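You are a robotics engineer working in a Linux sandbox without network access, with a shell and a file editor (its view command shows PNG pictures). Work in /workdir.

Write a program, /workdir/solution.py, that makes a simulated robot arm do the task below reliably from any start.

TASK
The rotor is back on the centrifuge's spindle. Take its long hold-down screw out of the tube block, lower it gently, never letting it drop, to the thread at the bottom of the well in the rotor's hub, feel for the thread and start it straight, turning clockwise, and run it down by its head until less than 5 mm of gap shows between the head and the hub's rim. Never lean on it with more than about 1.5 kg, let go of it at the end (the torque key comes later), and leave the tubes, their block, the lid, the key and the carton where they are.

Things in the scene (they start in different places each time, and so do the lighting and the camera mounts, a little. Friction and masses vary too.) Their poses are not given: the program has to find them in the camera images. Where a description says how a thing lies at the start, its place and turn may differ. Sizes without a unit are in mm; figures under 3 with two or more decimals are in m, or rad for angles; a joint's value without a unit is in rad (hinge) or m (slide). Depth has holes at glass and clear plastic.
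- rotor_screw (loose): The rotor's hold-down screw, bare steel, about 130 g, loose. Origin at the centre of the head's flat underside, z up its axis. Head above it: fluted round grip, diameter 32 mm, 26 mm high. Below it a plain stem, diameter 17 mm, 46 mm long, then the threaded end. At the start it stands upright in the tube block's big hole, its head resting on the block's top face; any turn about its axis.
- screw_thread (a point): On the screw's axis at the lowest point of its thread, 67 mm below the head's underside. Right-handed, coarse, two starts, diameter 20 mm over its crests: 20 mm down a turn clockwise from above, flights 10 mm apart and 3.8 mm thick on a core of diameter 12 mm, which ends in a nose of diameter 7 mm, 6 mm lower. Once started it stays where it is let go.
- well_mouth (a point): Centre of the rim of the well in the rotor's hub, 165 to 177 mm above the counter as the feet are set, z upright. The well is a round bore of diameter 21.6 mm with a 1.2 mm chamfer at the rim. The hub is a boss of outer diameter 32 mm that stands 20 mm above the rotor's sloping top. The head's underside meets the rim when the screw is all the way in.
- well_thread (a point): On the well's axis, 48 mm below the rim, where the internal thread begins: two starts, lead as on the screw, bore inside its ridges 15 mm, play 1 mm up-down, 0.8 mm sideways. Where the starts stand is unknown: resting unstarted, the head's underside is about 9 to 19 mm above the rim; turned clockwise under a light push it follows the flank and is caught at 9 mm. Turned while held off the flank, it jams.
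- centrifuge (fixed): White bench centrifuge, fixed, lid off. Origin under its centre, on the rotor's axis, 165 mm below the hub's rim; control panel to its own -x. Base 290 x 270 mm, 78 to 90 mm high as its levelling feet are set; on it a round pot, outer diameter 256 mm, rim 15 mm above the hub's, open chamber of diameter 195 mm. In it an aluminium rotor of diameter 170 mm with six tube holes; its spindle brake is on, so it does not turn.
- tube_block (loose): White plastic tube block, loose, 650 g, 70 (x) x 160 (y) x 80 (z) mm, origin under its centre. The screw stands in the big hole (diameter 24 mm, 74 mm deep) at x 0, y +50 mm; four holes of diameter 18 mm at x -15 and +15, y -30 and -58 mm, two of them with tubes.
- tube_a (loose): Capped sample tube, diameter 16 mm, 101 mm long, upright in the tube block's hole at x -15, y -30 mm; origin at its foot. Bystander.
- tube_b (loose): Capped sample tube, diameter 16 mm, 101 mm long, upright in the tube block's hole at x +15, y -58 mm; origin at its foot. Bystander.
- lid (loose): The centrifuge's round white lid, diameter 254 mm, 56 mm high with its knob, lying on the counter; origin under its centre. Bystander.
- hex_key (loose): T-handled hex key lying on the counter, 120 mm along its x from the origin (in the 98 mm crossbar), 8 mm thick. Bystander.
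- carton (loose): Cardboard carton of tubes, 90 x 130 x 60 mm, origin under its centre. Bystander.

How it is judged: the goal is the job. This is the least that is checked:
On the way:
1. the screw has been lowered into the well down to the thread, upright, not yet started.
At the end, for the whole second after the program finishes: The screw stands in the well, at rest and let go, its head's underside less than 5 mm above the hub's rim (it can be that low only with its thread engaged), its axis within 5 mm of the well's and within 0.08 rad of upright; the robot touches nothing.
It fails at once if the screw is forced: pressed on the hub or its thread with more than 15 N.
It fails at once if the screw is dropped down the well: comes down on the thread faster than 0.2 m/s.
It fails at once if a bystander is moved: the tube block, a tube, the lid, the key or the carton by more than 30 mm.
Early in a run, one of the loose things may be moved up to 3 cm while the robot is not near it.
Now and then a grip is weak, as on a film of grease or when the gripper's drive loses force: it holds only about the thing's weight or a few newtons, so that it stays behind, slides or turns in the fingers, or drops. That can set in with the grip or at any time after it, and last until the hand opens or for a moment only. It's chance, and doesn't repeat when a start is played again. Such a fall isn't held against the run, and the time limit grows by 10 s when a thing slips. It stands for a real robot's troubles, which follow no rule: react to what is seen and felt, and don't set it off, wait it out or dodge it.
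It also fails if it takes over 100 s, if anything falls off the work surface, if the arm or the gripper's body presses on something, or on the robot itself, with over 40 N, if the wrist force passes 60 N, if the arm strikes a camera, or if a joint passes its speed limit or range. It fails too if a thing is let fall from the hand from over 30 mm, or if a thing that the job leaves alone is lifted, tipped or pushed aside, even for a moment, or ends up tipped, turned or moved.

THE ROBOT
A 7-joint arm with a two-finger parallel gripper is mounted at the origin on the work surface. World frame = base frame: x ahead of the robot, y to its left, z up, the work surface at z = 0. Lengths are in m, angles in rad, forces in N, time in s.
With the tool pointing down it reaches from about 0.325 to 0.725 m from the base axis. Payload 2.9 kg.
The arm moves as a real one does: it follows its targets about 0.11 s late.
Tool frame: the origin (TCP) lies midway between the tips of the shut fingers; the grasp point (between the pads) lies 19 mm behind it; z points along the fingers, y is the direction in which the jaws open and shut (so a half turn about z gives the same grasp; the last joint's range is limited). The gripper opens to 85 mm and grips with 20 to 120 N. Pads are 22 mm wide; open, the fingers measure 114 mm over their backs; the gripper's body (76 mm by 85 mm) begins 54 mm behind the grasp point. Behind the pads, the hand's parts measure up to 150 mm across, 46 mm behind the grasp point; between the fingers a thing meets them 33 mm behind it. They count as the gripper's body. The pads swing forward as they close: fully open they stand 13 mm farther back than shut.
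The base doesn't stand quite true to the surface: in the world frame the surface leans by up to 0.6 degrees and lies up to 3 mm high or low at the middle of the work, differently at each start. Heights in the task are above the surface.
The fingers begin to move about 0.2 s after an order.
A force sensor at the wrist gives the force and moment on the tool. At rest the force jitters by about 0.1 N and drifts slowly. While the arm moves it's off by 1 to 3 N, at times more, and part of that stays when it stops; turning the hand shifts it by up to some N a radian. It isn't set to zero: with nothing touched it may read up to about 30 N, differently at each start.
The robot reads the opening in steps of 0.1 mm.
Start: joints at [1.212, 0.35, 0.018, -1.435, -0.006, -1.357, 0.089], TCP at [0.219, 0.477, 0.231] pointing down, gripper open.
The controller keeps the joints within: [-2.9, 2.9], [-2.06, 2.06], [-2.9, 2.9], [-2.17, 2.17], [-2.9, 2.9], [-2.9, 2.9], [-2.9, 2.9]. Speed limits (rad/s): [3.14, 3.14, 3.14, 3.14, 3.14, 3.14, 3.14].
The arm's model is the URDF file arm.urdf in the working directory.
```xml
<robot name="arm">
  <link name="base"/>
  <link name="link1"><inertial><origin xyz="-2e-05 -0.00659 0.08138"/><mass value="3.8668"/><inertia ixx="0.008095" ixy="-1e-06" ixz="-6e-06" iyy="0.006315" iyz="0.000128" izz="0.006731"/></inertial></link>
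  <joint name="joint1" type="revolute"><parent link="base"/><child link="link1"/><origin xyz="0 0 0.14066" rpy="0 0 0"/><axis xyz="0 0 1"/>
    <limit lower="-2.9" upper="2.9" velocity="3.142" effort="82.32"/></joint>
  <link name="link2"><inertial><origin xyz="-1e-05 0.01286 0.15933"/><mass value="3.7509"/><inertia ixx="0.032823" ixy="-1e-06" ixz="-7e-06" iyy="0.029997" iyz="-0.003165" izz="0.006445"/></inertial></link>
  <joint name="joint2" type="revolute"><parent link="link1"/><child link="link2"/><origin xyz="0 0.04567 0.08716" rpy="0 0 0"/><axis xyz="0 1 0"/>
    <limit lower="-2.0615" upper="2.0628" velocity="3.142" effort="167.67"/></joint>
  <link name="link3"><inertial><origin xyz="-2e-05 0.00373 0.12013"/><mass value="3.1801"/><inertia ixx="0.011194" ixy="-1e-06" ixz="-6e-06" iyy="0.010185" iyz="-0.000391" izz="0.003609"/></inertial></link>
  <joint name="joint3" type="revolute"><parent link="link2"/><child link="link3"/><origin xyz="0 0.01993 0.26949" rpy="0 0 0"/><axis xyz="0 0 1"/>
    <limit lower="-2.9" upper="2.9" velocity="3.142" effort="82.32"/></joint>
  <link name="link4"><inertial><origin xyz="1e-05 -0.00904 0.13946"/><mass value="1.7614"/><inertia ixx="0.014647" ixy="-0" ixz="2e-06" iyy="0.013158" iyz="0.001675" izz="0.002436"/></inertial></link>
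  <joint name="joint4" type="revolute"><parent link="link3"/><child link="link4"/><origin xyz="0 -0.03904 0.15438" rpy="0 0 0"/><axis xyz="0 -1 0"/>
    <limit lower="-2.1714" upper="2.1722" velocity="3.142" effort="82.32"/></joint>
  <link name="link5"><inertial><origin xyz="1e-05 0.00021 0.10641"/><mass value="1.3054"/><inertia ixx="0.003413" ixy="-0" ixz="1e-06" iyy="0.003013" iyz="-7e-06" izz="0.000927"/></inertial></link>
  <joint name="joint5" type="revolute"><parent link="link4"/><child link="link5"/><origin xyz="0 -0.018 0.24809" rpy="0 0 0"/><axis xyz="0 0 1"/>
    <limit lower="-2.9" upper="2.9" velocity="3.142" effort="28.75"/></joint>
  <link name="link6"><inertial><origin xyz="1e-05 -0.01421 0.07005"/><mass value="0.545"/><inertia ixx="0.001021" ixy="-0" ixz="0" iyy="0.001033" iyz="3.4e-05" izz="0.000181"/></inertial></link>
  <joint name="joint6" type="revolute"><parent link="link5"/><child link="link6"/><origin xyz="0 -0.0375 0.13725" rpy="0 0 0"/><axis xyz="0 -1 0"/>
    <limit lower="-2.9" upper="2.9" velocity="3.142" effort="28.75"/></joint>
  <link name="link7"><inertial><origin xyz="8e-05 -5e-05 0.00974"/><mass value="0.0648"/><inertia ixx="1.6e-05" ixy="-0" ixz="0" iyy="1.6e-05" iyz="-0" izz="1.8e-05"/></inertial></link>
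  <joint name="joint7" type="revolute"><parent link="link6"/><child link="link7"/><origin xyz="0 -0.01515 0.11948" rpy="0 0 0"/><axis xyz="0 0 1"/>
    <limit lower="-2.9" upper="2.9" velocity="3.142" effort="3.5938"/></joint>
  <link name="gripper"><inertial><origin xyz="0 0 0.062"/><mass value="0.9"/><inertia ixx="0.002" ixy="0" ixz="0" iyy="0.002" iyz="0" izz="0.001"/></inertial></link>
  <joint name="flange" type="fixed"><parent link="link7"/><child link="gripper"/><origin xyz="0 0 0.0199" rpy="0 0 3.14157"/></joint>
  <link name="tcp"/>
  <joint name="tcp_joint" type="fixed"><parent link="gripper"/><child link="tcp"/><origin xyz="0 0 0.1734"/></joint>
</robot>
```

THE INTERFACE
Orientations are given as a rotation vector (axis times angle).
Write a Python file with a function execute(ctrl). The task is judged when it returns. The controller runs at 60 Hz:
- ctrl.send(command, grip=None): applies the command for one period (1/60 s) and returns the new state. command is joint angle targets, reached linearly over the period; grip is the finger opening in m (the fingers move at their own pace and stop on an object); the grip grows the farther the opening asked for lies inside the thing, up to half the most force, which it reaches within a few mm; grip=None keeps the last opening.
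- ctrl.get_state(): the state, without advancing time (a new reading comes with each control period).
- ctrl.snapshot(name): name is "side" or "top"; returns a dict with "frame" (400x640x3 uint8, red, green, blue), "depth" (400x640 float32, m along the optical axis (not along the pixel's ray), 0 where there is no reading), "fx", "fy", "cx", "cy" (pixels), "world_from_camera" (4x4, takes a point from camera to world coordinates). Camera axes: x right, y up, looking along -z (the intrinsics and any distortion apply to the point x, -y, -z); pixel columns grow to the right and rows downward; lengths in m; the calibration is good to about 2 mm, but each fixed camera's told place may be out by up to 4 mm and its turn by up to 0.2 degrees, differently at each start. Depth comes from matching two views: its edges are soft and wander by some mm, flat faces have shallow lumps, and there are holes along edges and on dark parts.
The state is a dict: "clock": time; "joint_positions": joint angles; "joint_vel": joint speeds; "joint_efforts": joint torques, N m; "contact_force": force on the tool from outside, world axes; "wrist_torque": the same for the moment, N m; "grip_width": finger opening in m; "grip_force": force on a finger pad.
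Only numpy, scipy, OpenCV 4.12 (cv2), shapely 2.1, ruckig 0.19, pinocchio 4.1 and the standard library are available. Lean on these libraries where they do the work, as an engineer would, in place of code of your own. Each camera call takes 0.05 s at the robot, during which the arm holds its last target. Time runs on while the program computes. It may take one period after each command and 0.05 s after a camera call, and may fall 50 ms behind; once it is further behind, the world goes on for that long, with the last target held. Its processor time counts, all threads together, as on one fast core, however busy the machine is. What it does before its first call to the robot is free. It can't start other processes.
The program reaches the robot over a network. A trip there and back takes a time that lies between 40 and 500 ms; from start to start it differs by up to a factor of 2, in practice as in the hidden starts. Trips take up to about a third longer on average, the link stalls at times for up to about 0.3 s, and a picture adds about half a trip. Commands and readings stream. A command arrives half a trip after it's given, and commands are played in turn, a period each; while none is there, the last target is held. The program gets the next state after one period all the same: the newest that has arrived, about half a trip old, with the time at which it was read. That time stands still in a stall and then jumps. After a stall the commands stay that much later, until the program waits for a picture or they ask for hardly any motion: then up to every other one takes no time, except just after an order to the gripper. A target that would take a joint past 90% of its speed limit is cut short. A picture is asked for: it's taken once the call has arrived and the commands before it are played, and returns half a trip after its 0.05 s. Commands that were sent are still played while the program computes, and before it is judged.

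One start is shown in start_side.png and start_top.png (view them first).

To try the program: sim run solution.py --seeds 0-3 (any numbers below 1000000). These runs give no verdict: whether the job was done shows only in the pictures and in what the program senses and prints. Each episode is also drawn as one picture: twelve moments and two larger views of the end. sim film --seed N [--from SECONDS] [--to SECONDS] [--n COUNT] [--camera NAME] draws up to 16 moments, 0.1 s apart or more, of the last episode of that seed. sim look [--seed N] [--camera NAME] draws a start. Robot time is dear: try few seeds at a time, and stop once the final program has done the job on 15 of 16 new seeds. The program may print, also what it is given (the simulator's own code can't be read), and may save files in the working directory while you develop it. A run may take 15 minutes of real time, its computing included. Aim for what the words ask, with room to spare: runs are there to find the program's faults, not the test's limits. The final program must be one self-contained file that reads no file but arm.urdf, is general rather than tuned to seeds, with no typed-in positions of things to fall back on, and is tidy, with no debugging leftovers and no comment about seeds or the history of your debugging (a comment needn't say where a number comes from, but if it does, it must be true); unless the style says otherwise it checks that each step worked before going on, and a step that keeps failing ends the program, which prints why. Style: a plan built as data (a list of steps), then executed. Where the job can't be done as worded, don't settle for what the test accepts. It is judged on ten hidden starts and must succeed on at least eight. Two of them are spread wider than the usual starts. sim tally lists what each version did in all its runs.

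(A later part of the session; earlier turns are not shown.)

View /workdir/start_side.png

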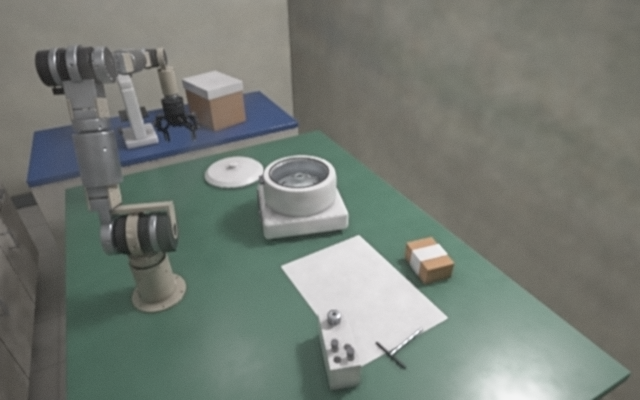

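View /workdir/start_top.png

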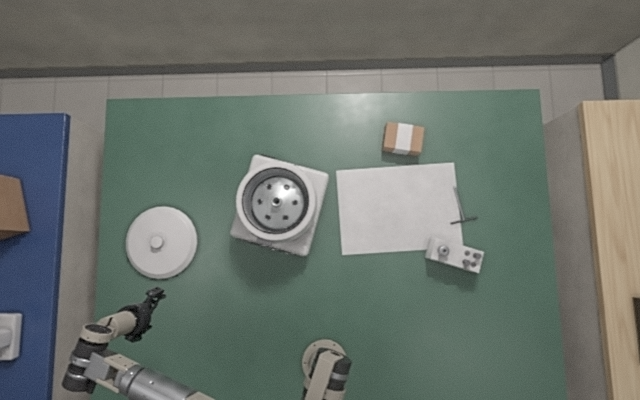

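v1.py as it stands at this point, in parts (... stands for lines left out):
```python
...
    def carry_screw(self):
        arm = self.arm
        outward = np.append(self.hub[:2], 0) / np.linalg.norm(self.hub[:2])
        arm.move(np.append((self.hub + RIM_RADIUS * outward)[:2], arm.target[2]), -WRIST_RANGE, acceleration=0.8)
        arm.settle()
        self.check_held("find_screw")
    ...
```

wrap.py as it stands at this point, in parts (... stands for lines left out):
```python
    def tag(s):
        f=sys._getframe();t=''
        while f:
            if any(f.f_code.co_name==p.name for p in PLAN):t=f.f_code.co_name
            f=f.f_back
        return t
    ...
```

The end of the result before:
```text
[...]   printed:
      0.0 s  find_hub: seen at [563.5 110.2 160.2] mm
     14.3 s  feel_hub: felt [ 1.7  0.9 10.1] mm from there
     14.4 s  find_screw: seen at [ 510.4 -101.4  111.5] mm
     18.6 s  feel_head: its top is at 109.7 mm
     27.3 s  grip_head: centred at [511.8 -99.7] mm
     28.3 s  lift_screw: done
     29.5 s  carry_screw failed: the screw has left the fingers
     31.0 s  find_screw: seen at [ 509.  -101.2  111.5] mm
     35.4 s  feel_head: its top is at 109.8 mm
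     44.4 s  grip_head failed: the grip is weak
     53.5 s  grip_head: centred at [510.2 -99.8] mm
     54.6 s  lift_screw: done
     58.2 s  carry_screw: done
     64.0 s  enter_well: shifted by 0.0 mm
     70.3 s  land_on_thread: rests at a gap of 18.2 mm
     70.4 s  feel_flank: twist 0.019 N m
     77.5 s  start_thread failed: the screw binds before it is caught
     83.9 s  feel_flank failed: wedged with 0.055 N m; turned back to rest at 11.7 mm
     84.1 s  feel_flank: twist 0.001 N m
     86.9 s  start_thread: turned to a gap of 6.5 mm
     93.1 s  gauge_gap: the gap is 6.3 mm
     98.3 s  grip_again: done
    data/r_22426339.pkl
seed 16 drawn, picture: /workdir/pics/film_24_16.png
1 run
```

```bash
cd /workdir; python3 a3.py data/r_22426339.pkl 67 99 pics/p0.png; python3 a3.py data/r_22426339.pkl 30 64 pics/p1.png; python3 a3.py data/r_22399415.pkl 32 76 pics/p2.png
```

View /workdir/pics/p0.png

View /workdir/pics/p1.png

View /workdir/pics/p2.png

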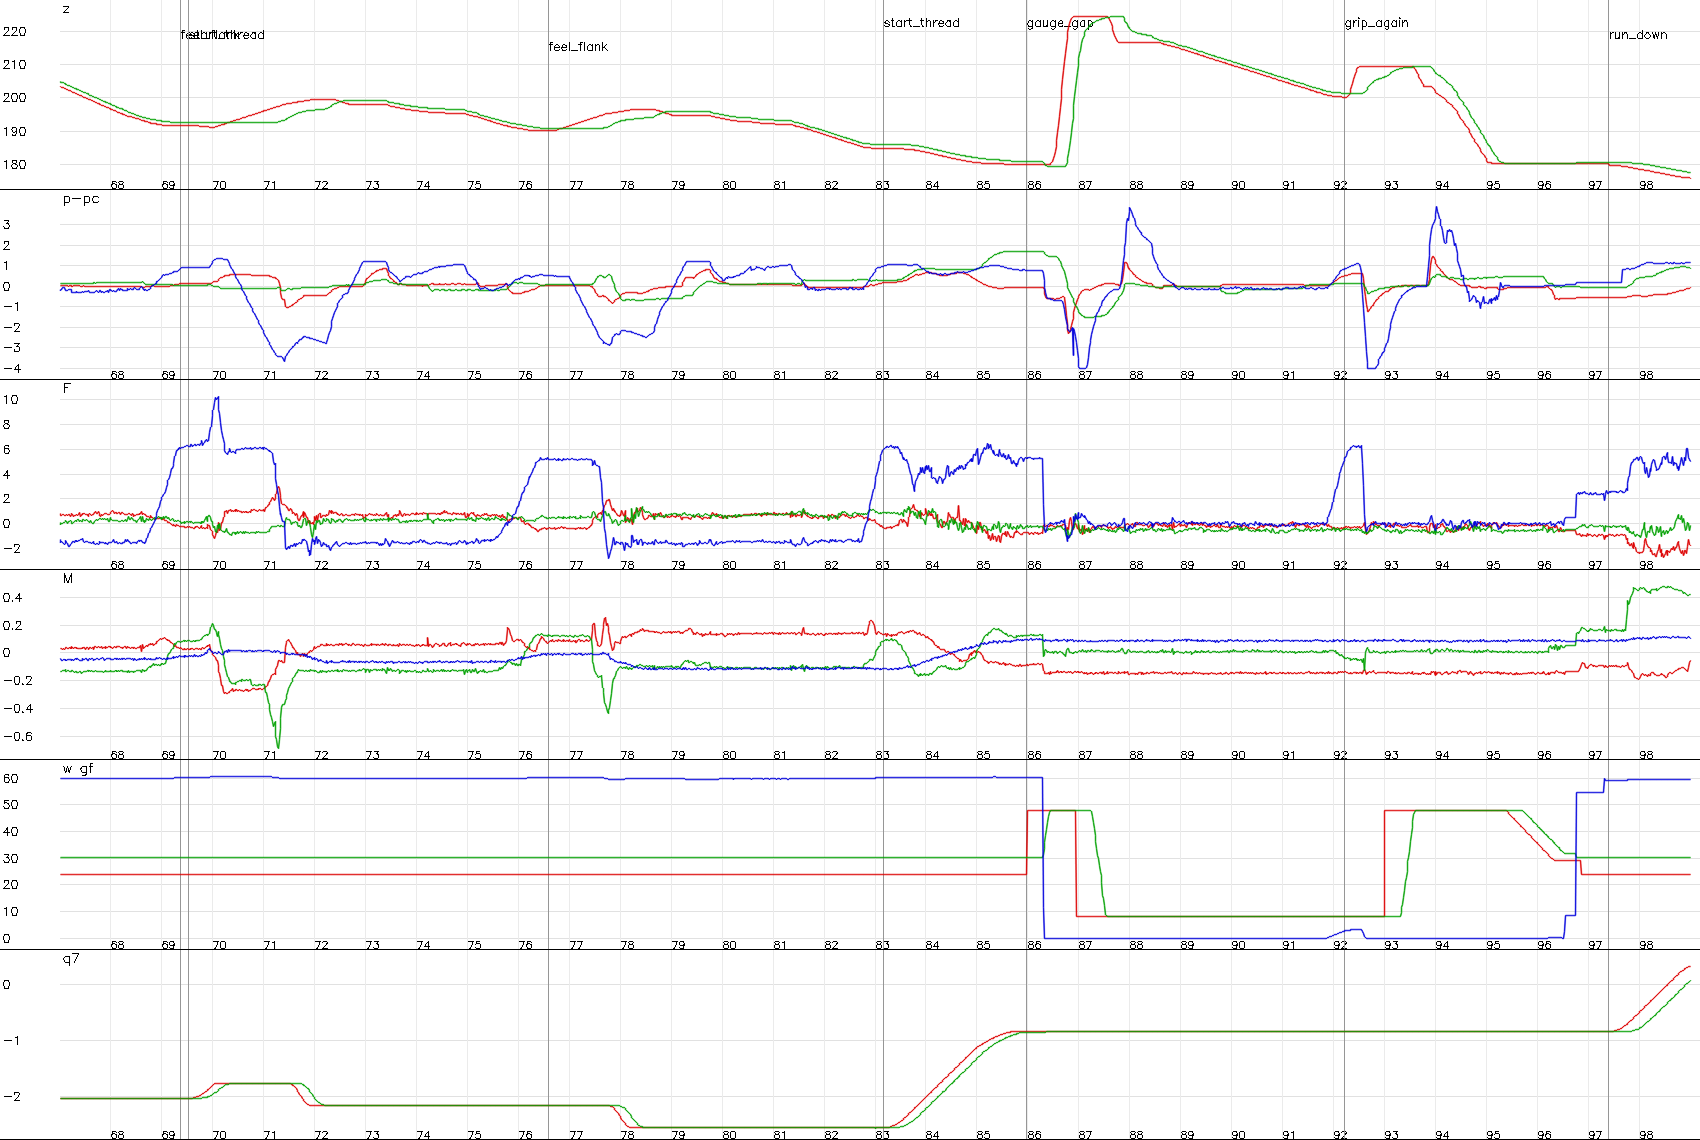

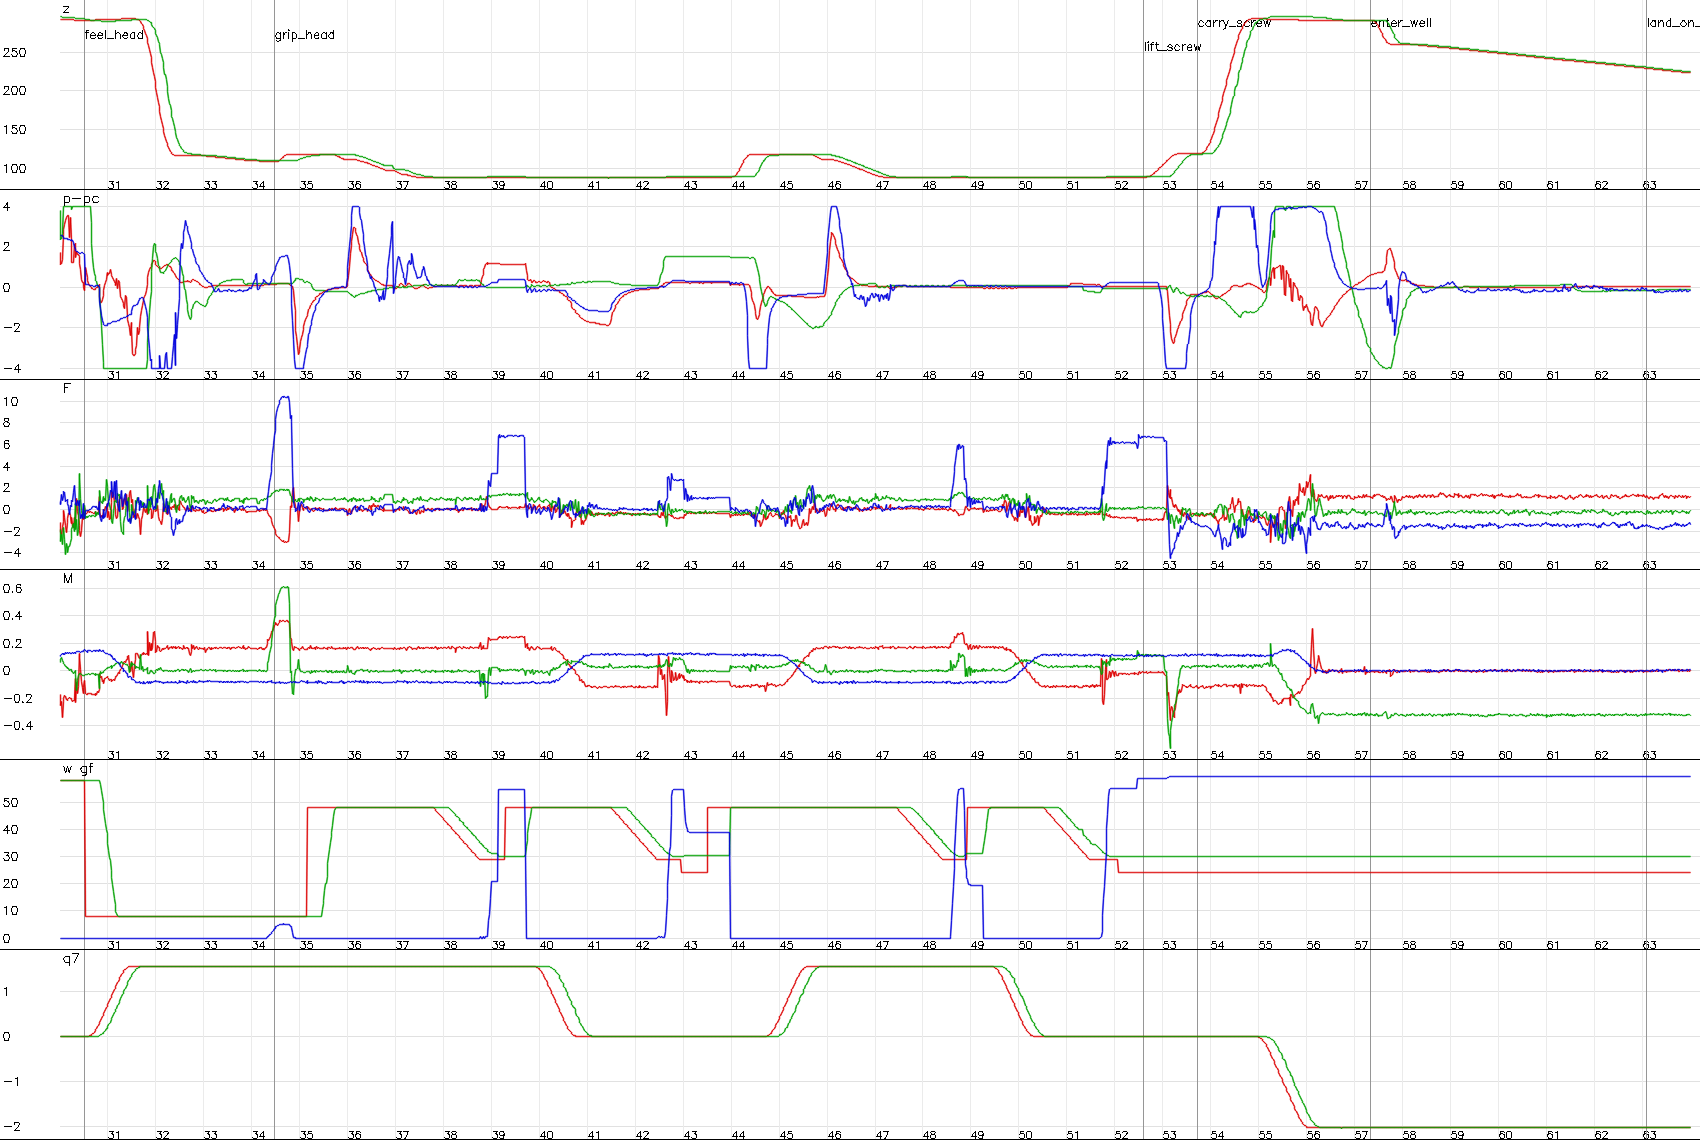

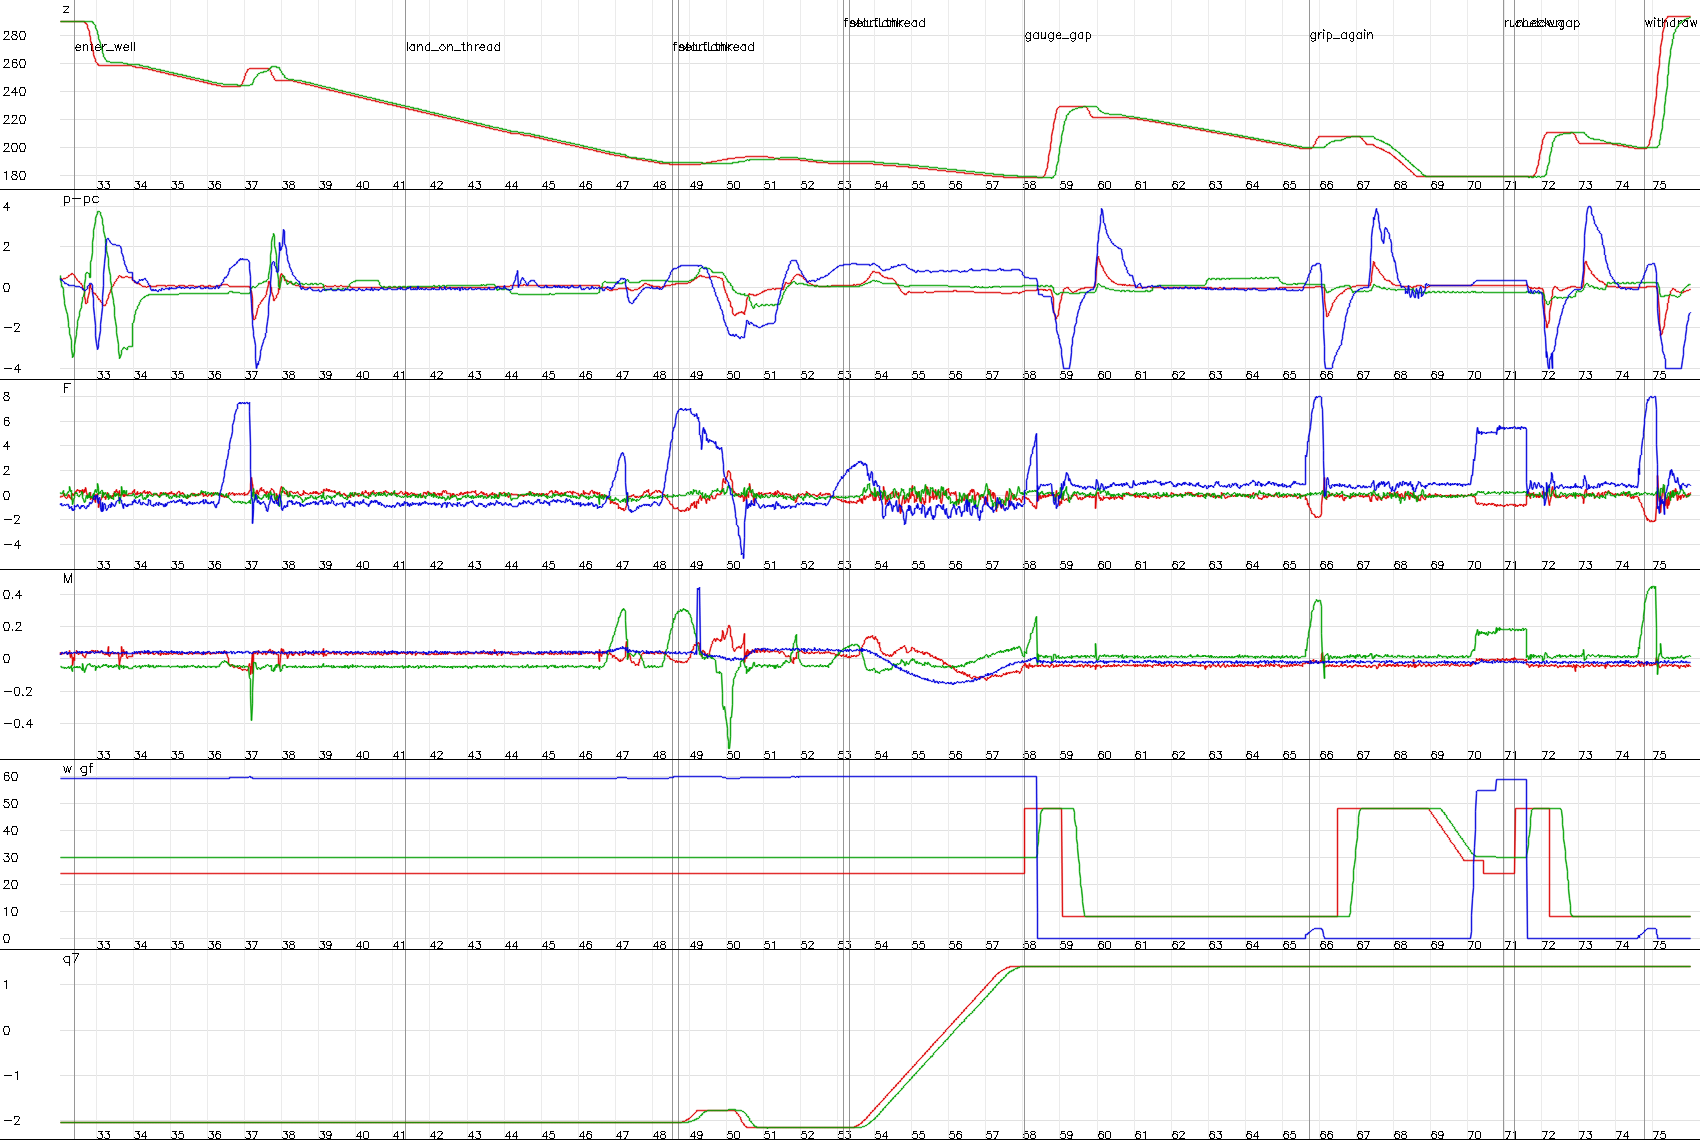

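```bash
cd /workdir; cp solution.py v3.py; python3 - <<'E'
s=open('solution.py').read()
def R(a,b):
    global s
    assert s.count(a)==1,(a,s.count(a)); s=s.replace(a,b)
def B(a,b,new):
    global s
    i=s.index(a);j=s.index(b,i) if b else len(s); s=s[:i]+new+s[j:]
B("PUSH_DEPTH =","\n# Finger openings","""PUSH_DEPTH = (0.0008, 0.0014)   # spring travel of the arm that keeps the screw on the flank
PUSH_FORCE = (2.0, 10.0)        # N; below this the push is deepened, above it the screw binds
TURN_RATE = 0.9                 # rad/s
JAM_TWIST = 0.25                # N m, as a sudden change while turning
WEDGE_TWIST = 0.010             # N m on landing; a flank gives next to none
WEDGE_GAP = 0.0115              # only above this gap can a flight hang on the end of a ridge
PAST_RIDGE_END = 0.8            # rad
""")
R("WRIST_AT_ENTRY = -WRIST_RANGE + 2 * BACK_TURN\n","")
R("WRIST_AT_ENTRY, acc","-WRIST_RANGE, acc")
R("score[index] > 0.45","score[index] > 0.55")
R("axis=-1) < 0.007","axis=-1) < 0.010")
B("    def unload(","    def lower(","")
B("    def tighten_grip(","    # The steps.",'''    def turn_past_ridge_end(self):
        """Lift the uncaught screw off the thread and turn it on, so that it will land on a flank."""
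        arm = self.arm
        arm.back_off(self.gap_at_most + 0.009 - self.gap())
        arm.wait(0.3)
        turn = PAST_RIDGE_END if arm.wrist + PAST_RIDGE_END < WRIST_RANGE else PAST_RIDGE_END - np.pi
        arm.move(arm.target, arm.wrist + turn)
        arm.move_to_height(self.height_at(self.gap_at_most + 0.003))
        arm.settle()
        arm.tare()

    def turn_to(self, gap):
        """Turn clockwise, keeping the target a little below the helix that the screw is felt to follow."""
        arm = self.arm

        def helix():
            return arm.position[2] + DROP_PER_RAD * arm.wrist_measured()

        first, rate, depth = helix(), 0.0, PUSH_DEPTH[0]
        for _ in range(round(12 / DT)):
            last_angle = min((helix() - self.height_at(gap)) / DROP_PER_RAD, WRIST_RANGE)
            if arm.wrist > last_angle - 0.02:
                arm.wait(0.3)
                return f"turned to a gap of {mm(self.gap())}"
            if abs(helix() - first) > 0.003 or arm.grip_lost():
                raise StepFailed("the screw slips in the fingers")
            push = arm.force(6)[2]
            if push > PUSH_FORCE[1] or arm.twist_change(0.25) > JAM_TWIST:
                break
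            if push < PUSH_FORCE[0] and not arm.grip_weak():
                depth = min(depth + 0.0006 * DT, PUSH_DEPTH[1])
            rate = min(TURN_RATE, rate + 2.0 * DT, 0.15 + 3.0 * (last_angle - arm.wrist))
            if arm.wrist - arm.wrist_measured() < 0.35:
                arm.wrist += rate * DT
            arm.target[2] = min(arm.target[2], helix() - DROP_PER_RAD * arm.wrist - depth)
            arm.step()
        if self.gap() > WEDGE_GAP:
            self.turn_past_ridge_end()
            raise StepFailed("the screw binds before it is caught", "land on thread")
        arm.move(np.append(arm.target[:2], arm.position[2]), arm.wrist_measured())
        raise StepFailed("the screw binds")

''')
B("    def grip_head(","    def lift_screw",'''    def centre_on_head(self):
        self.head[:2] = self.centre_on(self.head, HEAD_HEIGHT - TIP_OVER_UNDERSIDE, CLEAR)
        return f"at {mm(self.head[:2])}"

    def grip_firmly(self):
        """Tighten the pinch on the head. If the grip is weak, open and pinch afresh."""
        arm = self.arm
        arm.opening = GRIP
        arm.wait(0.55)
        self.hold = arm.position[2] - (self.head[2] - HEAD_HEIGHT)
        force = arm.state["grip_force"]
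        if arm.grip_weak():
            arm.set_fingers(CLEAR)
            arm.pinch()
            raise StepFailed(f"the grip is weak, {force:.0f} N")
        return f"{force:.0f} N"

''')
R('self.check_held("grip_head")','self.check_held("centre on head")')
B("    def land_on_thread","    def start_thread",'''    def land_on_thread(self):
        """Come to rest on a flank of the thread, and not wedged against the end of a ridge."""
        arm = self.arm
        if not arm.lower(self.height_at(self.gap_at_most + 0.001), STEADY):
            arm.twist_zero += arm.twist(15)
            if not arm.lower(self.height_at(-0.002), GENTLE):
                raise StepFailed("the screw slips in the fingers", "gauge gap")
        if self.gap() > GAP_RESTING[1] + MOST_SLIDE:
            arm.move(np.append(self.hub[:2], self.height_at(THREAD_DEPTH + MOST_SLIDE + 0.010)), speed=0.05)
            raise StepFailed("the screw sticks in the well", "enter well")
        arm.wait(0.2)
        self.gap_at_most = max(GAP_RESTING[1], self.gap())
        note = f"at a gap of {mm(self.gap())}, twist {arm.twist(12):.3f} N m"
        if arm.twist(12) > WEDGE_TWIST and self.gap() > WEDGE_GAP:
            self.turn_past_ridge_end()
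            raise StepFailed(f"wedged {note}")
        return note

''')
R('''self.turn_to(aim, resume_if_bound="feel_flank")''','self.turn_to(aim)')
B("    def grip_again","    def run_down",'''    def pinch_head(self):
        """Take the head again, with the wrist wound back far enough for the rest of the thread."""
        arm = self.arm
        wrist = np.clip(WRIST_RANGE - self.gap_at_most / DROP_PER_RAD, -WRIST_RANGE, arm.wrist)
        self.straddle(self.head, HEAD_HEIGHT - TIP_OVER_UNDERSIDE, CLEAR, wrist)
        self.require(arm.pinch() is not None, "the fingers closed on nothing")
        arm.target[:2] = self.hub[:2]

''')
s=s.replace('"gauge_gap")','"gauge gap")').replace('"find_screw")','"find screw")')
B("# After a failure",None,'''# After a failure the plan goes on from `retry`, unless the failure itself names a step.
Step = namedtuple("Step", "name action attempts retry")
PLAN = [
    Step("find hub", Job.find_hub, 3, "find hub"),
    Step("feel hub", Job.feel_hub, 2, "feel hub"),
    Step("find screw", Job.find_screw, 2, "find screw"),
    Step("feel head", Job.feel_head, 3, "find screw"),
    Step("centre on head", Job.centre_on_head, 3, "find screw"),
    Step("grip", Job.grip_firmly, 5, "grip"),
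    Step("lift", Job.lift_screw, 3, "centre on head"),
    Step("carry", Job.carry_screw, 3, "find screw"),
    Step("enter well", Job.enter_well, 2, "enter well"),
    Step("land on thread", Job.land_on_thread, 5, "land on thread"),
    Step("start thread", Job.start_thread, 3, "gauge gap"),
    Step("gauge gap", Job.gauge_gap, 2, "gauge gap"),
    Step("pinch head", Job.pinch_head, 3, "gauge gap"),
    Step("grip again", Job.grip_firmly, 5, "grip again"),
    Step("run down", Job.run_down, 5, "check gap"),
    Step("check gap", Job.check_gap, 5, "pinch head"),
    Step("withdraw", Job.withdraw, 1, "withdraw"),
]


def execute(ctrl):
    job = Job(ctrl)
    index_of = {step.name: i for i, step in enumerate(PLAN)}
    failures = Counter()
    index = 0
    while index < len(PLAN):
        step = PLAN[index]
        try:
            note = step.action(job)
        except StepFailed as failure:
            print(f"{job.arm.state['clock']:5.1f} s  {step.name} failed: {failure}")
            failures[step.name] += 1
            if failures[step.name] >= step.attempts:
                print(f"Giving up: '{step.name}' failed {step.attempts} times.")
                return
            index = index_of[failure.resume or step.retry]
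        else:
            print(f"{job.arm.state['clock']:5.1f} s  {step.name}: {note or 'done'}")
            index += 1
''')
open('solution.py','w').write(s)
w=open('wrap.py').read().replace("if any(f.f_code.co_name==p.name for p in PLAN):t=f.f_code.co_name","if f.f_code is _execute.__code__:t=f.f_locals['step'].name.replace(' ','_')")
open('wrap.py','w').write(w)
E
python3 a7.py data/r_* | cut -c1-130; sed -n '15,75p;175,620p' solution.py
```

```text
22303198 mid   5.3 hub err [ 3.4 -5.7 -1.6] screw-hub [ -44.  -484.6] resid [ 1.  -0.5] early [0.4 0.2]
22303337 mid   6.3 hub err [-5.1 -1.3 -0.6] screw-hub [ -34.3 -371.9] resid [ 0.9 -0.3] early [0.1 0.1]
22315870 mid  -0.5 hub err [-1.2  2.4  0.5] screw-hub [  72.4 -317.8] resid [-0.2 -0.8] early [0.5 0.4]
22315944 mid  -0.3 hub err [-2.3 -3.4  6. ] screw-hub [ -22.5 -378.1] resid [2.3 1.6] early [-0.1 -0.1]
22316154 mid   6.1 hub err [-4.1  0.8 -3.7] screw-hub [  30.2 -283.5] resid [ 0.8 -1.7] early [ 0.4 -0.2]
22319803 mid  -2.5 hub err [-1.7 -0.1  3.9] screw-hub [-174.8 -499. ] resid [ 1.  -0.6] early [ 0.1 -0.3]
22323831 mid   7.7 hub err [-0.9  0.7 -3.2] screw-hub [ -95.3 -439.9] resid [-1.4 -2. ] early [-0.1  0.1]
22324111 mid  -2.4 hub err [-1.1 -1.1  8. ] screw-hub [ -75.9 -237.8] resid [1.6 0. ] early [-0.1 -0.1]
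22324207 mid   4.0 hub err [ 0.   2.4 -1.1] screw-hub [  -3.8 -437.1] resid [1.9 1.4] early [0.2 0.4]
22328067 mid   3.6 hub err [-6.5 -1.2 -0.6] screw-hub [ -80.7 -404.2] resid [ 0.7 -1.1] early [ 0.3 -0.7]
22355250 mid   5.8 hub err [-1.9 -1.5 -1. ] screw-hub [-154.3 -284.9] resid [ 0.9 -0.6] early [-0.1 -0. ] block [ 0.1 -0.1] -0.09 
22355291 mid   0.2 hub err [-8.3 -4.6  1.8] screw-hub [ -80.8 -593.6] resid [0.6 0.6] early [0.1 0.2] block [-0. -0.] -0.02 deg cc
22355462 mid  -6.9 hub err [-1.1 -5.2  9.3] screw-hub [  -8.9 -510.6] resid [1.9 4. ] early [ 0.1 -0.2] block [ 0. -0.] 0.01 deg c
22356724 mid  -4.0 hub err [ 2.7 -0.8  4.8] screw-hub [  -5.2 -342.4] resid [0.9 0.6] early [ 0.  -0.5] block [-0.  0.] 0.01 deg c
22379608 mid  -6.9 hub err [-0.9 -5.1  9.3] screw-hub [  -9.4 -510.3] resid [1.8 4. ] early [-0.3  0.1] block [ 0. -0.] 0.01 deg c
22399415 mid  -7.2 hub err [ 0.7 -4.8  9.1] screw-hub [-117.2 -480.4] resid [0.8 3.7] early [-0.4 -0.2] block [0. 0.] 0.00 deg cc 
22410497 mid  -0.5 hub err [-0.1 -3.7  1.1] screw-hub [-141.5 -522.4] resid [0.5 0.6] early [0. 0.] block [-0.   0.1] 0.00 deg cc 
22426339 mid  -5.0 hub err [ 1.6  0.9 10.3] screw-hub [ -55.2 -214.2] resid [2.  3.4] early [-0.4  0.1]
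import pinocchio as pin
from ruckig import InputParameter, Ruckig, Synchronization, Trajectory
from scipy import ndimage

# The things.
HEAD_HEIGHT = 0.026
THREAD_DEPTH = 0.067            # lowest point of the thread, below the head
NOSE_DEPTH = 0.073
DROP_PER_RAD = 0.020 / (2 * np.pi)
GAP_RESTING = (0.009, 0.019)    # range of the gap when the screw rests unstarted
POT_OVER_HUB = 0.015
BLOCK_HEIGHT = 0.080

# The job.
GAP_STARTED = 0.0065            # safely caught, and still far from seated
GAP_AIM = 0.0022
GAP_ACCEPTED = 0.0040
TIP_OVER_UNDERSIDE = 0.005      # where the fingertips hold the head
MOST_SLIDE = 0.019              # how far the head can slide down and still be held
PUSH_DEPTH = (0.0008, 0.0014)   # spring travel of the arm that keeps the screw on the flank
PUSH_FORCE = (2.0, 10.0)        # N; below this the push is deepened, above it the screw binds
TURN_RATE = 0.9                 # rad/s
JAM_TWIST = 0.25                # N m, as a sudden change while turning
WEDGE_TWIST = 0.010             # N m on landing; a flank gives next to none
WEDGE_GAP = 0.0115              # only above this gap can a flight hang on the end of a ridge
PAST_RIDGE_END = 0.8            # rad

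# Finger openings.
FEELER = 0.008                  # both tips land on the hub's rim, or on the head
GRIP = 0.024
PINCH = 0.029
CLEAR = 0.048                   # around a cylinder whose place is well known
WIDE = 0.058                    # around one that only the camera has placed

# The arm.
DT = 1 / 60
UP = np.array([0.0, 0.0, 1.0])
REACH, REACH_CENTRE = 0.79, -0.085      # the TCP stays within this sphere, centred on the base's axis
WRIST_RANGE = 2.84
JAWS_RADIAL, JAWS_ACROSS = np.pi / 2, 0.0       # angles of the last joint
Pace = namedtuple("Pace", "speed lead")
GENTLE = Pace(0.005, 0.0012)    # onto the thread, or onto the screw in the well
STEADY = Pace(0.007, 0.0016)    # wherever else the screw may be pressed
BRISK = Pace(0.011, 0.0026)     # fingertips onto the hub
QUICK = Pace(0.030, 0.0060)     # open fingers, where nothing should be in the way


class StepFailed(Exception):
    """A step did not do what it should; `resume` names the step to go on from."""

    def __init__(self, reason, resume=None):
        super().__init__(reason)
        self.resume = resume


# ------------------------------------------------------------------------------- vision

class View:
    """A few pictures from the top camera, averaged, in a given frame."""

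    # Grid of the height map, which covers the arm's reach.
    if xy is None:
        return None
    near = view.points[np.linalg.norm(view.points[:, :2] - xy, axis=1) < 0.024]
    xy = np.average(near[:, :2], 0, np.clip(near[:, 2] - counter - BLOCK_HEIGHT - 0.008, 0, 0.014))

    top = counter + BLOCK_HEIGHT + HEAD_HEIGHT
    step, blur = 0.0005, 7
    offsets = step * np.moveaxis(np.mgrid[-44:45, -44:45], 0, -1)
    darkness = blur ** 2 * ndimage.gaussian_laplace(view.brightness(xy + offsets, top), blur)
    inside = np.linalg.norm(offsets, axis=-1) < 0.010
    if darkness[inside].max() > 15:     # glare can wash the socket out
        xy = xy + offsets[inside][darkness[inside].argmax()]
    return np.append(xy, top)


# ---------------------------------------------------------------------------------- arm

class Arm:
    """The arm with its tool pointing down, commanded by TCP position and wrist angle."""

    STEERING = [0, 1, 3, 4, 5]      # the third joint stays at zero, the last is the wrist angle
    Reading = namedtuple("Reading", "clock position force twist")

    def __init__(self, ctrl):
        self.ctrl = ctrl
        self.model = pin.buildModelFromUrdf("arm.urdf")
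        self.data = self.model.createData()
        self.tcp = self.model.getFrameId("tcp")
        self.state = ctrl.get_state()
        self.q = np.array(self.state["joint_positions"], float)
        self.opening = self.state["grip_width"]
        self.readings = deque(maxlen=60)
        self.force_zero, self.twist_zero = np.zeros(3), 0.0
        self.firmest_grip = 0.0
        self.set_frame(np.eye(3))

    def set_frame(self, world_from_level):
        self.frame = world_from_level
        self.target, self.wrist = self.pose(self.q)[0], self.q[6]
        self.readings.clear()
        self._read()

    def pose(self, q):
        pin.framesForwardKinematics(self.model, self.data, q)
        placement = self.data.oMf[self.tcp]
        return self.frame.T @ placement.translation, self.frame.T @ placement.rotation

    def look(self):
        return [self.ctrl.snapshot("top") for _ in range(2)]

    # Sensing.

    def _read(self):
        self.position, self.axes = self.pose(np.asarray(self.state["joint_positions"], float))
        if not self.readings or self.state["clock"] > self.readings[-1].clock:
            force = self.frame.T @ self.state["contact_force"]
            twist = self.state["wrist_torque"][2]
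            self.readings.append(self.Reading(self.state["clock"], self.position, force, twist))
        self.firmest_grip = max(self.firmest_grip, self.state["grip_force"])

    def force(self, samples=3):
        return np.mean([r.force for r in list(self.readings)[-samples:]], 0) - self.force_zero

    def twist(self, samples=3):
        """The moment about the upright; positive resists a clockwise turn."""
        return np.mean([r.twist for r in list(self.readings)[-samples:]]) - self.twist_zero

    def tare(self):
        self.force_zero = self.force_zero + self.force(8)
        self.twist_zero += self.twist(8)

    def earlier(self, seconds):
        since = self.readings[-1].clock - seconds
        return next((r for r in reversed(self.readings) if r.clock <= since), self.readings[0])

    def travel(self, seconds):
        """How the TCP has moved lately."""
        return self.position - self.earlier(seconds).position

    def twist_change(self, seconds):
        """How much the twist has changed lately."""
        return abs(self.readings[-1].twist - self.earlier(seconds).twist)

    def wrist_measured(self):
        return self.state["joint_positions"][6]

    def grip_lost(self):
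        return self.opening == GRIP and self.state["grip_width"] < GRIP + 0.003

    def grip_weak(self):
        return self.state["grip_force"] < 0.8 * self.firmest_grip

    # Moving.

    def step(self):
        """Command the present target for one period."""
        q = self.q.copy()
        q[2], q[6] = 0.0, self.wrist
        for _ in range(2):
            jacobian = pin.computeFrameJacobian(self.model, self.data, q, self.tcp, pin.LOCAL_WORLD_ALIGNED)
            position, axes = self.pose(q)
            error = np.r_[self.frame @ (self.target - position), self.frame @ np.cross(axes[:, 2], -UP)]
            q[self.STEERING] += np.linalg.solve(jacobian[:5, self.STEERING], error[:5])
        self.q = self.q + np.clip(q - self.q, -2.6 * DT, 2.6 * DT)
        self.state = self.ctrl.send(self.q, self.opening)
        self._read()

    def wait(self, seconds, until=lambda: False):
        for _ in range(round(seconds / DT)):
            if until():
                return True
            self.step()
        return until()

    def settle(self):
        """Wait for the arm to catch up with its target."""
        def arrived():
            return (np.linalg.norm(self.target - self.position) < 0.006
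                    and abs(self.target[2] - self.position[2]) < 0.001
                    and abs(self.wrist - self.wrist_measured()) < 0.02
                    and np.linalg.norm(self.travel(0.1)) < 0.0006)
        self.wait(1.2, arrived)

    def set_fingers(self, opening):
        self.opening = opening
        return self.wait(1.5, lambda: abs(self.state["grip_width"] - opening) < 0.003)

    def move(self, goal, wrist=None, speed=0.4, acceleration=1.2):
        """Move to a goal, straight in cylinder coordinates about the base."""
        def cylindrical(p, angle):
            return [np.hypot(p[0], p[1]), np.arctan2(p[1], p[0]), p[2], angle]

        request = InputParameter(4)
        request.current_position = cylindrical(self.target, self.wrist)
        request.target_position = cylindrical(goal, self.wrist if wrist is None else wrist)
        request.max_velocity = [speed, 2 * speed, speed, 2.4]
        request.max_acceleration = [acceleration, 2 * acceleration, acceleration, 10.0]
        request.max_jerk = [8 * a for a in request.max_acceleration]
        request.synchronization = Synchronization.Phase
        path = Trajectory(4)
        Ruckig(4).calculate(request, path)
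        for t in np.arange(DT, path.duration + DT, DT):
            radius, bearing, z, self.wrist = path.at_time(min(t, path.duration))[0]
            radius = min(radius, np.sqrt(REACH ** 2 - (z - REACH_CENTRE) ** 2))
            self.target = np.array([radius * np.cos(bearing), radius * np.sin(bearing), z])
            self.step()

    def move_to_height(self, z, **limits):
        self.move(np.append(self.target[:2], z), **limits)

    def back_off(self, distance):
        """Rise from a touch, and wait until the hand has come away."""
        goal = self.position[2] + distance
        self.move_to_height(goal)
        self.wait(1.0, lambda: self.position[2] > goal - 0.4 * distance)

    def lower(self, floor, pace):
        """Go down until something stops the hand (True) or it reaches the floor or loses its load (False)."""
        for _ in range(round((3 + 2.5 * abs(self.target[2] - floor) / pace.speed) / DT)):
            push = self.force()[2]
            if push > 2.0 and self.travel(0.2)[2] > -0.00025:
                return True
            if self.position[2] < floor + pace.lead or self.grip_lost():
                return False
            if push < 5.0:
                z = max(self.target[2] - pace.speed * DT, self.position[2] - pace.lead)
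                self.target[2] = min(self.target[2], z)
            self.step()
        return True

    def feel_height(self, start, floor, pace, wrist=None):
        """Come down through the start point; the TCP's height at the first touch, or None."""
        self.move(start, wrist)
        self.settle()
        self.tare()
        return self.position[2] if self.lower(floor, pace) else None

    def pinch(self):
        """Close on an upright 32 mm cylinder, giving way to it; its axis along the jaws, or None."""
        self.settle()
        self.tare()
        jaw = self.axes[:, 1] * [1, 1, 0]
        closed_for = 0.0
        for _ in range(round(6 / DT)):
            side = self.force() @ jaw
            self.target = self.target + jaw * 0.0007 * DT * (side - np.clip(side, -0.6, 0.6))
            if abs(side) < 2.5:
                self.opening = max(PINCH, self.opening - 0.02 * DT)
            self.step()
            closed = self.opening == PINCH and self.state["grip_width"] < PINCH + 0.0035
            closed_for = closed_for + DT if closed else 0.0
            if closed_for > 0.35 and self.state["grip_force"] > 0.3:
                return self.target + jaw * ((self.position - self.target) @ jaw)
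            if closed_for > 0.8:
                break
        return None


# ---------------------------------------------------------------------------------- job

class Job:
    """The steps of the job, and what they have found out so far."""

    def __init__(self, ctrl):
        self.arm = Arm(ctrl)
        self.home = self.arm.target.copy()
        self.counter = None         # height of the counter, as the camera sees it
        self.hub_seen = None        # centre of the hub's rim, as the camera sees it
        self.hub = None             # the same, as the hand feels it
        self.head = None            # centre of the top of the screw's head
        self.hold = None            # height of the TCP above the head's underside
        self.gap_at_most = GAP_RESTING[1]

    # What the steps share.

    def height_at(self, gap):
        """The TCP's height when the screw in the hand is at this gap."""
        return self.hub[2] + gap + self.hold

    def gap(self):
        """The gap, provided that the screw has not slid in the fingers."""
        return self.arm.position[2] - self.height_at(0.0)

    def rise_clear(self):
        """Open the hand and raise it over everything on the counter."""
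        self.arm.set_fingers(WIDE)
        self.arm.move_to_height(max(self.arm.target[2], self.hub_seen[2] + 0.06))

    def require(self, condition, complaint, resume=None):
        """Get the empty hand out of the way and fail, unless the condition holds."""
        if not condition:
            self.rise_clear()
            raise StepFailed(complaint, resume)

    def check_held(self, resume):
        if self.arm.grip_lost():
            raise StepFailed("the screw has left the fingers", resume)

    def straddle(self, top, depth, opening, wrist):
        """Bring the open fingers down on both sides of an upright cylinder, `depth` below its top."""
        arm = self.arm
        if arm.state["grip_width"] > GRIP:      # the fingers are around it, not on top of it
            arm.set_fingers(opening)
        if arm.position[2] < top[2] + 0.004:
            arm.back_off(top[2] + 0.008 - arm.position[2])
        arm.opening = opening
        arm.move(top + 0.008 * UP, wrist)
        arm.set_fingers(opening)
        arm.tare()
        self.require(not arm.lower(top[2] - depth, QUICK), "the open fingers met something")
        arm.move_to_height(top[2] - depth)

    def centre_on(self, top, depth, opening):
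        """Pinch a cylinder from two sides and return its axis. The hand stays closed on it."""
        arm = self.arm
        self.straddle(top, depth, opening, JAWS_RADIAL)
        centre = arm.pinch()
        self.require(centre is not None, "the fingers closed on nothing")
        arm.set_fingers(opening)
        arm.move(centre, JAWS_ACROSS)
        centre = arm.pinch()
        self.require(centre is not None, "the fingers closed on nothing")
        return centre[:2]

    def turn_past_ridge_end(self):
        """Lift the uncaught screw off the thread and turn it on, so that it will land on a flank."""
        arm = self.arm
        arm.back_off(self.gap_at_most + 0.009 - self.gap())
        arm.wait(0.3)
        turn = PAST_RIDGE_END if arm.wrist + PAST_RIDGE_END < WRIST_RANGE else PAST_RIDGE_END - np.pi
        arm.move(arm.target, arm.wrist + turn)
        arm.move_to_height(self.height_at(self.gap_at_most + 0.003))
        arm.settle()
        arm.tare()

    def turn_to(self, gap):
        """Turn clockwise, keeping the target a little below the helix that the screw is felt to follow."""
        arm = self.arm

        def helix():
            return arm.position[2] + DROP_PER_RAD * arm.wrist_measured()

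        first, rate, depth = helix(), 0.0, PUSH_DEPTH[0]
        for _ in range(round(12 / DT)):
            last_angle = min((helix() - self.height_at(gap)) / DROP_PER_RAD, WRIST_RANGE)
            if arm.wrist > last_angle - 0.02:
                arm.wait(0.3)
                return f"turned to a gap of {mm(self.gap())}"
            if abs(helix() - first) > 0.003 or arm.grip_lost():
                raise StepFailed("the screw slips in the fingers")
            push = arm.force(6)[2]
            if push > PUSH_FORCE[1] or arm.twist_change(0.25) > JAM_TWIST:
                break
            if push < PUSH_FORCE[0] and not arm.grip_weak():
                depth = min(depth + 0.0006 * DT, PUSH_DEPTH[1])
            rate = min(TURN_RATE, rate + 2.0 * DT, 0.15 + 3.0 * (last_angle - arm.wrist))
            if arm.wrist - arm.wrist_measured() < 0.35:
                arm.wrist += rate * DT
            arm.target[2] = min(arm.target[2], helix() - DROP_PER_RAD * arm.wrist - depth)
            arm.step()
        if self.gap() > WEDGE_GAP:
            self.turn_past_ridge_end()
            raise StepFailed("the screw binds before it is caught", "land on thread")
        arm.move(np.append(arm.target[:2], arm.position[2]), arm.wrist_measured())
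        raise StepFailed("the screw binds")

    # The steps.

    def find_hub(self):
        shots = self.arm.look()
        a, b, self.counter = View(shots, np.eye(3)).counter_plane()
        self.arm.set_frame(pin.Quaternion.FromTwoVectors(UP, np.array([-a, -b, 1.0])).matrix())
        self.hub_seen = see_hub(View(shots, self.arm.frame), self.counter)
        if self.hub_seen is None:
            raise StepFailed("the centrifuge is not in sight")
        return f"seen at {mm(self.hub_seen)}"

    def feel_hub(self):
        """Find the hub by touch, which also gives the camera's error."""
        arm, seen = self.arm, self.hub_seen
        arm.opening = FEELER
        arm.move(seen + 0.06 * UP, JAWS_RADIAL)
        rim = arm.feel_height(seen + 0.017 * UP, seen[2] - 0.015, BRISK)
        self.require(rim is not None, "the fingertips did not meet the hub")
        self.hub = np.append(self.centre_on(np.append(seen[:2], rim), 0.011, WIDE), rim)
        self.rise_clear()
        return f"felt {mm(self.hub - seen)} from there"

    def find_screw(self):
        """Look from over the hub or, should the arm hide the screw from there, from where it started."""
        arm = self.arm
        self.rise_clear()
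        for station in (self.hub, self.home):
            arm.move(np.append(station[:2], arm.target[2]))
            view = View(arm.look(), arm.frame)
            seen = see_screw_in_block(view, self.counter, self.hub_seen)
            if seen is not None:
                error = self.hub[2] - self.hub_seen[2]
                self.head = view.along_ray(seen, error) + self.hub - view.along_ray(self.hub_seen, error)
                return f"seen at {mm(self.head)}"
        raise StepFailed("the screw is not standing in the block")

    def feel_head(self):
        arm = self.arm
        arm.opening = FEELER
        arm.move(np.append(self.head[:2], arm.target[2]), JAWS_RADIAL)
        top = arm.feel_height(self.head + 0.005 * UP, self.head[2] - 0.010, STEADY)
        self.require(top is not None, "the fingertips did not meet the head")
        self.head[2] = top
        return f"its top is at {mm(top)}"

    def centre_on_head(self):
        self.head[:2] = self.centre_on(self.head, HEAD_HEIGHT - TIP_OVER_UNDERSIDE, CLEAR)
        return f"at {mm(self.head[:2])}"

    def grip_firmly(self):
        """Tighten the pinch on the head. If the grip is weak, open and pinch afresh."""
        arm = self.arm
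        arm.opening = GRIP
        arm.wait(0.55)
        self.hold = arm.position[2] - (self.head[2] - HEAD_HEIGHT)
        force = arm.state["grip_force"]
        if arm.grip_weak():
            arm.set_fingers(CLEAR)
            arm.pinch()
            raise StepFailed(f"the grip is weak, {force:.0f} N")
        return f"{force:.0f} N"

    def lift_screw(self):
        """Draw the screw part way out, where a poor grip can still be made good."""
        arm = self.arm
        seat = arm.target[2]
        arm.move(np.append(self.head[:2], seat + 0.030), speed=0.06, acceleration=0.4)
        arm.settle()
        self.check_held("centre on head")
        if arm.grip_weak():
            arm.tare()
            arm.lower(seat - 0.003, STEADY)
            raise StepFailed("the grip is weak")

    def carry_screw(self):
        arm = self.arm
        height = self.height_at(NOSE_DEPTH + POT_OVER_HUB + MOST_SLIDE + 0.010)
        arm.move_to_height(height, speed=0.25, acceleration=0.7)
        self.check_held("find screw")
        arm.move(np.append(self.hub[:2], height), -WRIST_RANGE, acceleration=0.8)
        arm.settle()
        self.check_held("gauge gap")

    def enter_well(self):
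        """Lower the threaded end into the bore. It can have swung only along the pads, so search that way."""
        arm = self.arm
        along_pads = arm.axes[:2, 0]
        start = self.height_at(THREAD_DEPTH + MOST_SLIDE)
        for shift in (0.0, 0.003, -0.003, 0.006, -0.006, 0.009, -0.009):
            xy = self.hub[:2] + shift * along_pads
            arm.move(np.append(xy, arm.target[2]))
            blocked = arm.feel_height(np.append(xy, start), self.height_at(THREAD_DEPTH - 0.012), STEADY)
            self.check_held("gauge gap")
            if blocked is None:
                arm.move(np.append(self.hub[:2], arm.target[2]), speed=0.008)
                return f"shifted by {mm(shift)}"
            start = blocked + 0.003
            arm.back_off(0.012)
        raise StepFailed("the screw does not go into the well")

    def land_on_thread(self):
        """Come to rest on a flank of the thread, and not wedged against the end of a ridge."""
        arm = self.arm
        if not arm.lower(self.height_at(self.gap_at_most + 0.001), STEADY):
            arm.twist_zero += arm.twist(15)
            if not arm.lower(self.height_at(-0.002), GENTLE):
                raise StepFailed("the screw slips in the fingers", "gauge gap")
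        if self.gap() > GAP_RESTING[1] + MOST_SLIDE:
            arm.move(np.append(self.hub[:2], self.height_at(THREAD_DEPTH + MOST_SLIDE + 0.010)), speed=0.05)
            raise StepFailed("the screw sticks in the well", "enter well")
        arm.wait(0.2)
        self.gap_at_most = max(GAP_RESTING[1], self.gap())
        note = f"at a gap of {mm(self.gap())}, twist {arm.twist(12):.3f} N m"
        if arm.twist(12) > WEDGE_TWIST and self.gap() > WEDGE_GAP:
            self.turn_past_ridge_end()
            raise StepFailed(f"wedged {note}")
        return note

    def start_thread(self):
        """Turn only until the thread has caught: the screw may hang lower in the hand than it was taken."""
        has_slid = self.gap() > GAP_RESTING[1] + 0.001
        aim = self.gap() - (GAP_RESTING[0] - GAP_AIM) if has_slid else GAP_STARTED
        return self.turn_to(aim)

    def gauge_gap(self):
        """Let go, and measure the gap by touching the top of the head as the rim was touched."""
        arm = self.arm
        arm.set_fingers(CLEAR)
        start = self.hub + (self.gap_at_most + HEAD_HEIGHT + 0.0025) * UP
        arm.move(start + 0.008 * UP)
        arm.set_fingers(FEELER)
        top = arm.feel_height(start, self.hub[2] + HEAD_HEIGHT - 0.004, GENTLE)
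        self.require(top is not None, "the screw is not in the well", "find screw")
        self.head = np.append(self.hub[:2], top)
        self.gap_at_most = top - HEAD_HEIGHT - self.hub[2]
        return f"the gap is {mm(self.gap_at_most)}"

    def pinch_head(self):
        """Take the head again, with the wrist wound back far enough for the rest of the thread."""
        arm = self.arm
```

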